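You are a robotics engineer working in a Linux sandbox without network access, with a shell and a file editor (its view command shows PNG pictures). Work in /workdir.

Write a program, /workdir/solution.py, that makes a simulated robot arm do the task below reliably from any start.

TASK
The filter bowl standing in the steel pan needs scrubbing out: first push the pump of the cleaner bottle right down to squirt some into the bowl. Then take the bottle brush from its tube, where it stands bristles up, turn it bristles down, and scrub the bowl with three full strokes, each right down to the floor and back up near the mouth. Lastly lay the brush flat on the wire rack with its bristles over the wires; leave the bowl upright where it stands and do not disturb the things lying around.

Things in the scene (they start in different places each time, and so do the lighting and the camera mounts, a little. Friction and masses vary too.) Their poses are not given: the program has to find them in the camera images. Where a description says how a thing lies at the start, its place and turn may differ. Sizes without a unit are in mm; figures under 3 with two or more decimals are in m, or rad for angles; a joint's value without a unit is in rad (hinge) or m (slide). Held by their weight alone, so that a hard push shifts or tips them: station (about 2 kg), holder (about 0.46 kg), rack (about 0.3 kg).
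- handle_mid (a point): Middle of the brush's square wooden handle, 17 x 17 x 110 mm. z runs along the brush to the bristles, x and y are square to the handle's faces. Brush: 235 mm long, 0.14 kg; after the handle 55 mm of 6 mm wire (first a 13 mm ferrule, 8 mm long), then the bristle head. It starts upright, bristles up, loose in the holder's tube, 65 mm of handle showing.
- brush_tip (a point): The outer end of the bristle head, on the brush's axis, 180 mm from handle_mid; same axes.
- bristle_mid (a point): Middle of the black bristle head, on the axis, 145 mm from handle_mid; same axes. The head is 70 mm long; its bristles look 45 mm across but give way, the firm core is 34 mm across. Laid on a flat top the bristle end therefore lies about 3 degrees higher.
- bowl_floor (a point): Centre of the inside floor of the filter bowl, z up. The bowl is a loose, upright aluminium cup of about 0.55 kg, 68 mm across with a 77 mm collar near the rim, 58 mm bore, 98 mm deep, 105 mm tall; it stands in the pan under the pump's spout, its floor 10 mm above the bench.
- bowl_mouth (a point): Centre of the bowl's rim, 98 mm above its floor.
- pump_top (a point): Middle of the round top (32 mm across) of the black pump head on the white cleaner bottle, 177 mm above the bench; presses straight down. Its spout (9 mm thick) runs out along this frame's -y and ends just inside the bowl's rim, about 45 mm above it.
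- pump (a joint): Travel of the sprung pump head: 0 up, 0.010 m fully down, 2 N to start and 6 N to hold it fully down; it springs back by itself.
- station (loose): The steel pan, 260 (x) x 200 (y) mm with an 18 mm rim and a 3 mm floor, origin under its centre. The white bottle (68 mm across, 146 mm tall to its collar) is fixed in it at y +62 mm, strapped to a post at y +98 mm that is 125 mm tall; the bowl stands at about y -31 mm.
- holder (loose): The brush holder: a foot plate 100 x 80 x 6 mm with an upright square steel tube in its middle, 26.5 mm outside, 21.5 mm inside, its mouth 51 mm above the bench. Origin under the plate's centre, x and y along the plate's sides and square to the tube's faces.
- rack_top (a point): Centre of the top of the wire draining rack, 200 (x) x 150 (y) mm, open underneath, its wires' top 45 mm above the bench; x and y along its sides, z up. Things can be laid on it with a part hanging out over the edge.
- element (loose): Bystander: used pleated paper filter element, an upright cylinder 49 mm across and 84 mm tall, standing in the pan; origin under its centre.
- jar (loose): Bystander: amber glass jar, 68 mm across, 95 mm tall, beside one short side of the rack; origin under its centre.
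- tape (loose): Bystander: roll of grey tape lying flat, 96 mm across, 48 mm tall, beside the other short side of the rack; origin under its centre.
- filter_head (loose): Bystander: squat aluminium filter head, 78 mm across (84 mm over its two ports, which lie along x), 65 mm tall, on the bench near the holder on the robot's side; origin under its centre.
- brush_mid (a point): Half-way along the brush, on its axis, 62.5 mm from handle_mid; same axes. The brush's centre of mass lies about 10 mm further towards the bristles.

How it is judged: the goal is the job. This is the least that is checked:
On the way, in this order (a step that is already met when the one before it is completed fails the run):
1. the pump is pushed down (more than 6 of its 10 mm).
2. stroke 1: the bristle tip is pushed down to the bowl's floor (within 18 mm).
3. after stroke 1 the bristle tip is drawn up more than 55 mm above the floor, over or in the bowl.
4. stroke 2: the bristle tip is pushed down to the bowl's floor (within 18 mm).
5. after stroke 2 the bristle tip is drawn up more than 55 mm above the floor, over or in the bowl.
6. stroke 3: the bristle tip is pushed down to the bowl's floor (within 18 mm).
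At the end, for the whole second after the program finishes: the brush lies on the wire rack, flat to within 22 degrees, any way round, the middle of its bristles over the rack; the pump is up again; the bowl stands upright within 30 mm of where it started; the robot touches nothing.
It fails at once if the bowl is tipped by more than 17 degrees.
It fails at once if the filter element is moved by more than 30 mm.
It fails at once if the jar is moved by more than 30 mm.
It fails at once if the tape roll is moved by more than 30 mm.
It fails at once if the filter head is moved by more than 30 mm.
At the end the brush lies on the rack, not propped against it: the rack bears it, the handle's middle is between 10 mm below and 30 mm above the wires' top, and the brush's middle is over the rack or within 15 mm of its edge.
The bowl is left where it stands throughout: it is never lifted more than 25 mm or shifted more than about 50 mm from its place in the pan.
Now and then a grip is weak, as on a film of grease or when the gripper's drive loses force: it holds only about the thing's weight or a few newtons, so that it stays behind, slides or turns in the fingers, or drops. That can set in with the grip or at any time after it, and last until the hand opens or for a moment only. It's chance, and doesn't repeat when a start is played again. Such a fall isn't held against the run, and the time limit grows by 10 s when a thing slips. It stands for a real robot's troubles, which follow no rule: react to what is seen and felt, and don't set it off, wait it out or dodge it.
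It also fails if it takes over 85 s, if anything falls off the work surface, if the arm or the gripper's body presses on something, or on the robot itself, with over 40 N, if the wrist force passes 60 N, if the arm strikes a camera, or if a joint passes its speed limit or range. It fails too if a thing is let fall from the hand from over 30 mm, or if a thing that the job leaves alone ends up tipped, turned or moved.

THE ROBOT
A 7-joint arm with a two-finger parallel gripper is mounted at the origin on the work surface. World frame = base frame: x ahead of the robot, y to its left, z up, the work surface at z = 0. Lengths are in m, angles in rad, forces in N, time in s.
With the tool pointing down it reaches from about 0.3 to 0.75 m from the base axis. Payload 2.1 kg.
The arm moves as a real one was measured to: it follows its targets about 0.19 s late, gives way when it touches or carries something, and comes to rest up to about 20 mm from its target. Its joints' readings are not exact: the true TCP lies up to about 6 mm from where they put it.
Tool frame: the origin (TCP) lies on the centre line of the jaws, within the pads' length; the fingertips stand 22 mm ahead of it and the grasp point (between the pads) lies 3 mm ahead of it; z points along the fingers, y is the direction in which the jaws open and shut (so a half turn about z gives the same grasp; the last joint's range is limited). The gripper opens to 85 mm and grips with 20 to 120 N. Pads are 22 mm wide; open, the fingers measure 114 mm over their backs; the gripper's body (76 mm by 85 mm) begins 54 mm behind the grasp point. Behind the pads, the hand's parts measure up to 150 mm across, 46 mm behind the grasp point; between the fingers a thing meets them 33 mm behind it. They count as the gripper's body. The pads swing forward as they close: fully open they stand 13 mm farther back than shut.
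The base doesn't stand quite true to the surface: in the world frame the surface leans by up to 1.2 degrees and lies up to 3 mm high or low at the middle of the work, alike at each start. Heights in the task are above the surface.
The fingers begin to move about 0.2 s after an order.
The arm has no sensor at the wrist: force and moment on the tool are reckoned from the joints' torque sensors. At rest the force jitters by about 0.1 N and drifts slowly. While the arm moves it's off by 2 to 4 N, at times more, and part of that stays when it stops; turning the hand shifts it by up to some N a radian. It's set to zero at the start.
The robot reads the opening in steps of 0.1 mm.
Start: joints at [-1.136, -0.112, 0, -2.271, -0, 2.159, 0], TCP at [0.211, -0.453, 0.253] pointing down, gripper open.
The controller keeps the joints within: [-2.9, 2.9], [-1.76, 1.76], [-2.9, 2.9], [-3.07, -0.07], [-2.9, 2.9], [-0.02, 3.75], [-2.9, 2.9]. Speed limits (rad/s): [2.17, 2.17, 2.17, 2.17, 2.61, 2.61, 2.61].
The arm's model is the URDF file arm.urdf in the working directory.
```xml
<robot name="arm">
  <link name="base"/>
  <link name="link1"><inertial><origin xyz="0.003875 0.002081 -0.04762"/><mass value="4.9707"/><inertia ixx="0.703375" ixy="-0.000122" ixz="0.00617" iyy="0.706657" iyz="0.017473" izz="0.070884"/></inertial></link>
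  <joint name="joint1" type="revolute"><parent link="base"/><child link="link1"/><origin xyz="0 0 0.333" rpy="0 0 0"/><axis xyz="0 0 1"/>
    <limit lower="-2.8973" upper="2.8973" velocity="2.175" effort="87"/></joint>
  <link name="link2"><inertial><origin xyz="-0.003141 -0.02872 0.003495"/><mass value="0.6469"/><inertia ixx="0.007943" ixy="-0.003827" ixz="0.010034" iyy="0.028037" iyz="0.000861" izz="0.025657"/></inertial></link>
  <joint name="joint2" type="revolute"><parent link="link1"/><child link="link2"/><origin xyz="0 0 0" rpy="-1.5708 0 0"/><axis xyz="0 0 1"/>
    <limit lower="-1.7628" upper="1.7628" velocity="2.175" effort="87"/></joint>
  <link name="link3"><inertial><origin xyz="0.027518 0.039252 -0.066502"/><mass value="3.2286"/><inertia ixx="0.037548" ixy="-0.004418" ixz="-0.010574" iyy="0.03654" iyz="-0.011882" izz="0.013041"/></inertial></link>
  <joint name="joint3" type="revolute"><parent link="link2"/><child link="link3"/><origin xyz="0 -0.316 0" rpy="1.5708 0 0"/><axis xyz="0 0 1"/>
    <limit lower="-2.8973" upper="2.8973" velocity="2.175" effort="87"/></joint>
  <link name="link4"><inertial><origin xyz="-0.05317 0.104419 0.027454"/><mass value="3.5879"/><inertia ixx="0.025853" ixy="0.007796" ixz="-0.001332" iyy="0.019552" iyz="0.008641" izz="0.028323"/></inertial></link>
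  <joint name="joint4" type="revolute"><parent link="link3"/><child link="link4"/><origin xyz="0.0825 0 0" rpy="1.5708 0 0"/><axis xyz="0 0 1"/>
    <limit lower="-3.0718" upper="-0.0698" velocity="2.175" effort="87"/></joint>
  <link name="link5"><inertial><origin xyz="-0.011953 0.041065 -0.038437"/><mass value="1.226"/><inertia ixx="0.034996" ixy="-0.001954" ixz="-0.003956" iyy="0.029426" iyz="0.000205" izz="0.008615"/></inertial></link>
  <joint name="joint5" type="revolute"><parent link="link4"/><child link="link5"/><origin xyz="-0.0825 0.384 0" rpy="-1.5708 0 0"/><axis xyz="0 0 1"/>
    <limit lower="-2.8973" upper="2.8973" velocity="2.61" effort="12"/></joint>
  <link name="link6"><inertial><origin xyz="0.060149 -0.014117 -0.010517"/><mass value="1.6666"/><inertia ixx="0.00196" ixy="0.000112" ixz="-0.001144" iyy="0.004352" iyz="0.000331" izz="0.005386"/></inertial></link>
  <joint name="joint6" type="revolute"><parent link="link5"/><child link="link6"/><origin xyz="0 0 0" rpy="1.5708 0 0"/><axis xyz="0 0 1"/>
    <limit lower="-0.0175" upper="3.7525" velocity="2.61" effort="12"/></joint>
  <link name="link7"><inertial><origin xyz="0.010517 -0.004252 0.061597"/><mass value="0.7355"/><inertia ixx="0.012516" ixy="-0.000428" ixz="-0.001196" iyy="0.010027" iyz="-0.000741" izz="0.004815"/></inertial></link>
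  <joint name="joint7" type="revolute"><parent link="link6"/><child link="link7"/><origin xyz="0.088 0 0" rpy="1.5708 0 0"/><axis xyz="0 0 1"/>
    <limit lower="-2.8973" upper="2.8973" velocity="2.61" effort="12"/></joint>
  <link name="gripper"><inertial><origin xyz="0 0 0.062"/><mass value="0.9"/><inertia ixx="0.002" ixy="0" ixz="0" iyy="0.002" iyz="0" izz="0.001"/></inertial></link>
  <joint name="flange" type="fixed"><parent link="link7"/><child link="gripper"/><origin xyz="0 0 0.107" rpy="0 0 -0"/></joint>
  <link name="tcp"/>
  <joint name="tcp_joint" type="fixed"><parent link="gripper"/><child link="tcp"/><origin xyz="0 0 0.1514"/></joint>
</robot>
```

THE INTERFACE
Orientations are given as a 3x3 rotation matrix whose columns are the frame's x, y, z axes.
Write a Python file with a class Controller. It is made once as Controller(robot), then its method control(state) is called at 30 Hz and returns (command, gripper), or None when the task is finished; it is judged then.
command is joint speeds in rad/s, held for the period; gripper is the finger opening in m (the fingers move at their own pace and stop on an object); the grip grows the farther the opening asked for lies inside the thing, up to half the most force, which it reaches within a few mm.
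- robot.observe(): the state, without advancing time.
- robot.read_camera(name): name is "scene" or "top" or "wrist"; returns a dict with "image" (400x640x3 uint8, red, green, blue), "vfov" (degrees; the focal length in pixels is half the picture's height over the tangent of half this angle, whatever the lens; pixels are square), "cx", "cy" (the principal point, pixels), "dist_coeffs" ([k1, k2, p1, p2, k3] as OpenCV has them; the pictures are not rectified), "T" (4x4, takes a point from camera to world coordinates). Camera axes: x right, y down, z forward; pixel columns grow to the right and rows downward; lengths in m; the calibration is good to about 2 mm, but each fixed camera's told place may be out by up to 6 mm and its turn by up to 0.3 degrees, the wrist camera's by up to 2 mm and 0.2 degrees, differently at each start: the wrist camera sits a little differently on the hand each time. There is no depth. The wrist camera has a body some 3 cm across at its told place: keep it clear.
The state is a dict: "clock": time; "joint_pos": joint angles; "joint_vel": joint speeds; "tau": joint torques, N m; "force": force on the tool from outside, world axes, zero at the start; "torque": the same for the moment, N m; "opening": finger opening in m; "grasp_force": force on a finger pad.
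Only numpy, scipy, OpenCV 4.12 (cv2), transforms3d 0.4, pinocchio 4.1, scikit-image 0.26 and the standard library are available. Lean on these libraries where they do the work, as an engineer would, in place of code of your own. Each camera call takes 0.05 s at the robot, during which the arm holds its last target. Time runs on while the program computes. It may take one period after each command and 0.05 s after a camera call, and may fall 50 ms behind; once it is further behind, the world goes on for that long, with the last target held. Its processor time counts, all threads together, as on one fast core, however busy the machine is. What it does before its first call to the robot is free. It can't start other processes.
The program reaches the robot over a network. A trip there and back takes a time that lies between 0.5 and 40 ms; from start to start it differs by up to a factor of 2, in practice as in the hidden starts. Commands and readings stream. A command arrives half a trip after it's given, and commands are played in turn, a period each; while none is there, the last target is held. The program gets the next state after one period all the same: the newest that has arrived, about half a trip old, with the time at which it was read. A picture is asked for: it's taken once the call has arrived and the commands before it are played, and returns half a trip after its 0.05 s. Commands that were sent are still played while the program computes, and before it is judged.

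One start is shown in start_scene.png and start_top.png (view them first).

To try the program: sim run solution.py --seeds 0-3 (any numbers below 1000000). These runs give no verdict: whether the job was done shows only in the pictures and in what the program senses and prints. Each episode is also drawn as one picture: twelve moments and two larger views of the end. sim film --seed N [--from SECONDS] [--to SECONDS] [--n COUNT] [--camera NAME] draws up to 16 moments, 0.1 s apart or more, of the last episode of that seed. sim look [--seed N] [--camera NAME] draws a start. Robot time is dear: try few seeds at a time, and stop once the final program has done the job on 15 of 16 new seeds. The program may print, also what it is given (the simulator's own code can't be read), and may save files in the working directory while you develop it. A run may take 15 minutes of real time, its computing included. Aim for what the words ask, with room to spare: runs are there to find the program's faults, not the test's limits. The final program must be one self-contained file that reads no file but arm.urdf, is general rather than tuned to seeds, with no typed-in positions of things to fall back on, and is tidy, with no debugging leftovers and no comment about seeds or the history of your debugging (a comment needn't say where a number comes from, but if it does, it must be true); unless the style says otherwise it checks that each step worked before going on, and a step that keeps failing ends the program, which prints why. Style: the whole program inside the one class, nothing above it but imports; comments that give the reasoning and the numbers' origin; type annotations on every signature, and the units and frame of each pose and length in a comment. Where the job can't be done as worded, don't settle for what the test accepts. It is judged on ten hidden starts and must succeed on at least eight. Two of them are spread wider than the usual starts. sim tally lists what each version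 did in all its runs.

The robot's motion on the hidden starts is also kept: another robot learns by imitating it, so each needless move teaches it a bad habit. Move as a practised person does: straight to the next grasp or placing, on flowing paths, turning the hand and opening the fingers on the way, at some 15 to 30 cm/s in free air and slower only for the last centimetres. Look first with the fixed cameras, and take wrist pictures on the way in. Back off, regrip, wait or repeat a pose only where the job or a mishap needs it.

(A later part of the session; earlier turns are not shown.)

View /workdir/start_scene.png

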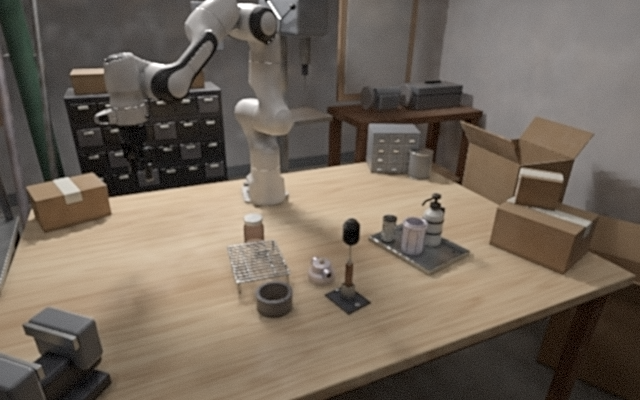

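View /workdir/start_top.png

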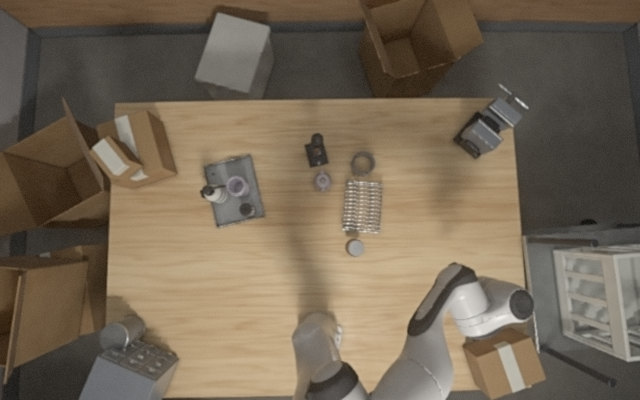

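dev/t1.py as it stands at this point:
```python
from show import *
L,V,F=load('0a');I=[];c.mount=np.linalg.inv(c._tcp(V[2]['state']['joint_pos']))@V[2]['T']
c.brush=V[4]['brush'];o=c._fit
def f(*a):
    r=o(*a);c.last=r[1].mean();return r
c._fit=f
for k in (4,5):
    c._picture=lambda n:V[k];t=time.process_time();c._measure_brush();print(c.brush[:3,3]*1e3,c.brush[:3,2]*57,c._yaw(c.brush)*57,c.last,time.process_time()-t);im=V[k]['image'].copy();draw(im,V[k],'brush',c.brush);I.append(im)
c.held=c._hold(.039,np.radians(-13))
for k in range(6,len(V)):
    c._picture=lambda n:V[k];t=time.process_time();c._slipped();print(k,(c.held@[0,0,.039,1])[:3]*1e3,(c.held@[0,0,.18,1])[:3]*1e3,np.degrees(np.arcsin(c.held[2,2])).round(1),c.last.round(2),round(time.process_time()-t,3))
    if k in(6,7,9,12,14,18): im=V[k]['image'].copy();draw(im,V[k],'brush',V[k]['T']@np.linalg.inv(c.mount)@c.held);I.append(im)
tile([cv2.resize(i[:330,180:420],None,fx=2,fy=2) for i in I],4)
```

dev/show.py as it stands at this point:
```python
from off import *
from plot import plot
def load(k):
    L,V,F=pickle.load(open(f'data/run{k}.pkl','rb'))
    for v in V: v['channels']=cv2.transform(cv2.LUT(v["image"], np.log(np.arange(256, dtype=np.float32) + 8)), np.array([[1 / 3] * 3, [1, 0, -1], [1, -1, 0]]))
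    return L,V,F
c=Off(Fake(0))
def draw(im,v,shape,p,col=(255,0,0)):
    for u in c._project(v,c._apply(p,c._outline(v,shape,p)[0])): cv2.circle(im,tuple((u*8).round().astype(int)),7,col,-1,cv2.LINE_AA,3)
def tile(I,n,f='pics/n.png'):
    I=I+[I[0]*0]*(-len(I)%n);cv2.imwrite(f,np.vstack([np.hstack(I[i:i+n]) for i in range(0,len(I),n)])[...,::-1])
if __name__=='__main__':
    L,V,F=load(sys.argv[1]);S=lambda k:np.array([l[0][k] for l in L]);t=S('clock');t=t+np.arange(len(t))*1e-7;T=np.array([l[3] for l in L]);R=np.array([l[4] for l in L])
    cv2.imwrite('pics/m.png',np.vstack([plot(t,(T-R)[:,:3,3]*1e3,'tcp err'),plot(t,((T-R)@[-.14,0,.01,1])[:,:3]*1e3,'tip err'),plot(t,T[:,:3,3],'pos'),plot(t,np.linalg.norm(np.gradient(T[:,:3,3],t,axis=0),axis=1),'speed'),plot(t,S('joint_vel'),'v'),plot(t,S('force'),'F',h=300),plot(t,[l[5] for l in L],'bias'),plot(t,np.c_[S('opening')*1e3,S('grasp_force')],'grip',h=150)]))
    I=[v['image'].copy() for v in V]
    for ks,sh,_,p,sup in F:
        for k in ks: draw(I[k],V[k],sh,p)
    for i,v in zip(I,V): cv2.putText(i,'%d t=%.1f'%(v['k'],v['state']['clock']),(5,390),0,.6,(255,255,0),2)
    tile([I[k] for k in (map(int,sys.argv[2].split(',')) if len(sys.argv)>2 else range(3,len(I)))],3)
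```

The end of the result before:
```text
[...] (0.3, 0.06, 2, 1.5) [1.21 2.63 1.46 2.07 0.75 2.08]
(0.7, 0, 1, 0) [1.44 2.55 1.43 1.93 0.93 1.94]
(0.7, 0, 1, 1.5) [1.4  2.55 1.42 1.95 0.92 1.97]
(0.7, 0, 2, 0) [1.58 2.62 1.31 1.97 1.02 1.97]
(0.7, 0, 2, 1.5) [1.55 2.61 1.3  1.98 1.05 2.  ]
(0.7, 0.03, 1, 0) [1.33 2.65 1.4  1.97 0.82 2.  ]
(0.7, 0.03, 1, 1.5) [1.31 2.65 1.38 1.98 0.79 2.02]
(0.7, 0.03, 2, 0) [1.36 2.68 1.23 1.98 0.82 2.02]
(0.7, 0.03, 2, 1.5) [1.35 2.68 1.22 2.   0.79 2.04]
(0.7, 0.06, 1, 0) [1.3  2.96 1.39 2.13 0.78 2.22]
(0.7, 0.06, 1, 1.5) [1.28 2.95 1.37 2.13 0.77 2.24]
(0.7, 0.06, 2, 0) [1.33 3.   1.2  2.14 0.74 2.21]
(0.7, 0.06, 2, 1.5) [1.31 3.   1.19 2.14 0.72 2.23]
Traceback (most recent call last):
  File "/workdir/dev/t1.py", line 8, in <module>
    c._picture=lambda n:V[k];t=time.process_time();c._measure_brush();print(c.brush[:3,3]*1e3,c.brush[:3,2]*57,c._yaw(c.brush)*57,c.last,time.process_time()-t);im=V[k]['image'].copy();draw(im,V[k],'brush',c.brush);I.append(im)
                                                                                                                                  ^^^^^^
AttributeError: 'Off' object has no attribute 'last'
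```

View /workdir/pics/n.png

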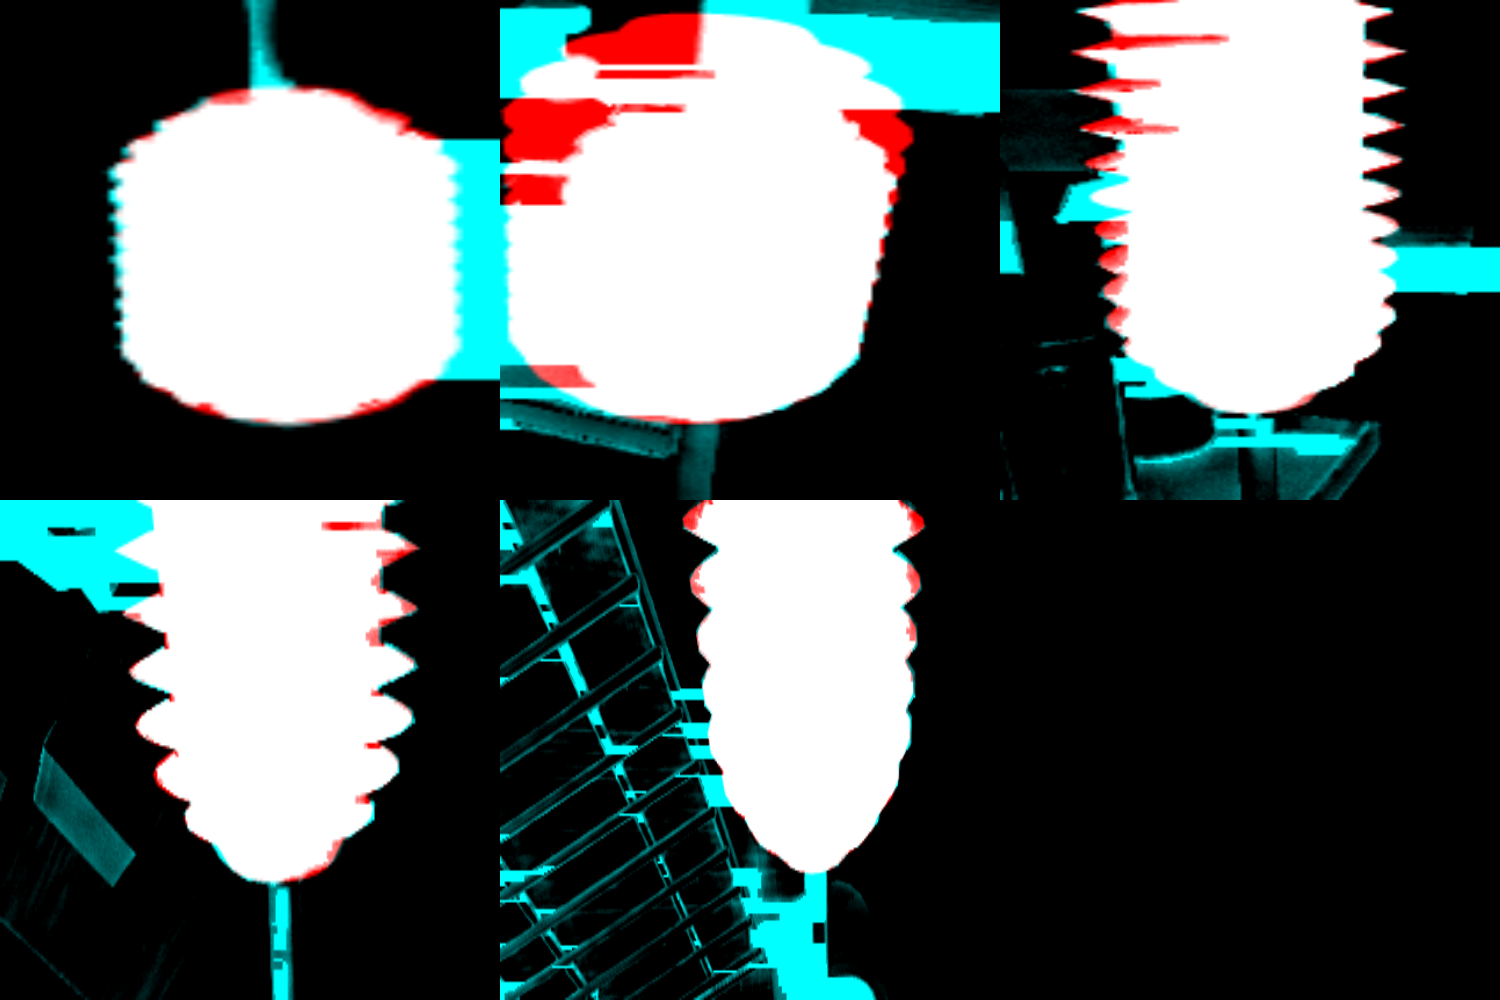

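```bash
cd /workdir; sed -i 's/^c=Off(Fake(0))/c=Controller(Fake(0))/' dev/show.py; sed -i 's/KP, KD, KI, KE, KF = .*/KP, KD, KI, KE, KF = 0.5, 0.0, 1.5, 1.5, 0.9/' solution.py; python dev/t1.py
```

View /workdir/pics/n.png

```text
[605.11  35.98  56.51] [-0.45  0.6  57.  ] 23.9983102750646 0.645367412140575 0.026693281000000013
[603.18  39.82  57.  ] [-0.61 -0.26 57.  ] 22.700240050894458 0.695852534562212 0.026843709999999854
The brush slipped in the fingers, 14 mm at its tip.
6 [-1.26  0.16  2.13] [-137.16    0.32  -35.47] -15.5 0.7 0.024
7 [-1.1  -0.22  0.3 ] [-137.42    0.4   -35.72] -14.8 0.65 0.028
8 [-1.12 -0.27  0.55] [-137.38    0.63  -35.71] -14.9 0.69 0.026
9 [-1.48 -0.68  1.23] [-137.4     0.59  -36.23] -15.4 0.79 0.026
10 [-1.23 -0.78  0.32] [-137.5     0.63  -35.87] -14.9 0.61 0.024
11 [-1.06 -0.81 -0.42] [-137.6     0.41  -35.58] -14.4 0.58 0.023
12 [-0.94 -0.85 -0.55] [-137.73    0.08  -34.72] -14.0 0.77 0.026
The brush slipped in the fingers, 15 mm at its tip.
13 [ 3.78 -1.63 -4.05] [-130.32   -1.49  -47.59] -18.0 0.56 0.025
14 [ 3.11 -1.57 -3.13] [-130.24   -1.58  -48.96] -19.0 0.56 0.026
15 [ 0.19 -1.25 -0.1 ] [-129.79   -2.19  -54.74] -22.8 0.6 0.025
16 [-0.23 -1.23  0.4 ] [-129.76   -2.09  -55.3 ] -23.3 0.63 0.022
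17 [ 0.02 -0.98  0.1 ] [-129.76   -2.    -55.01] -23.0 0.51 0.022
18 [-0.64 -0.85  0.99] [-129.66   -2.05  -55.87] -23.8 0.65 0.025
19 [-1.19 -0.92  1.64] [-129.56   -2.02  -56.68] -24.4 0.56 0.026
20 [-0.7  -0.94  1.09] [-129.41   -1.87  -56.49] -24.1 0.53 0.027
21 [-0.27 -0.68  0.62] [-129.66   -1.78  -55.38] -23.4 0.59 0.027
22 [ 0.1  -0.92 -0.11] [-129.76   -1.8   -55.04] -22.9 0.65 0.024
```

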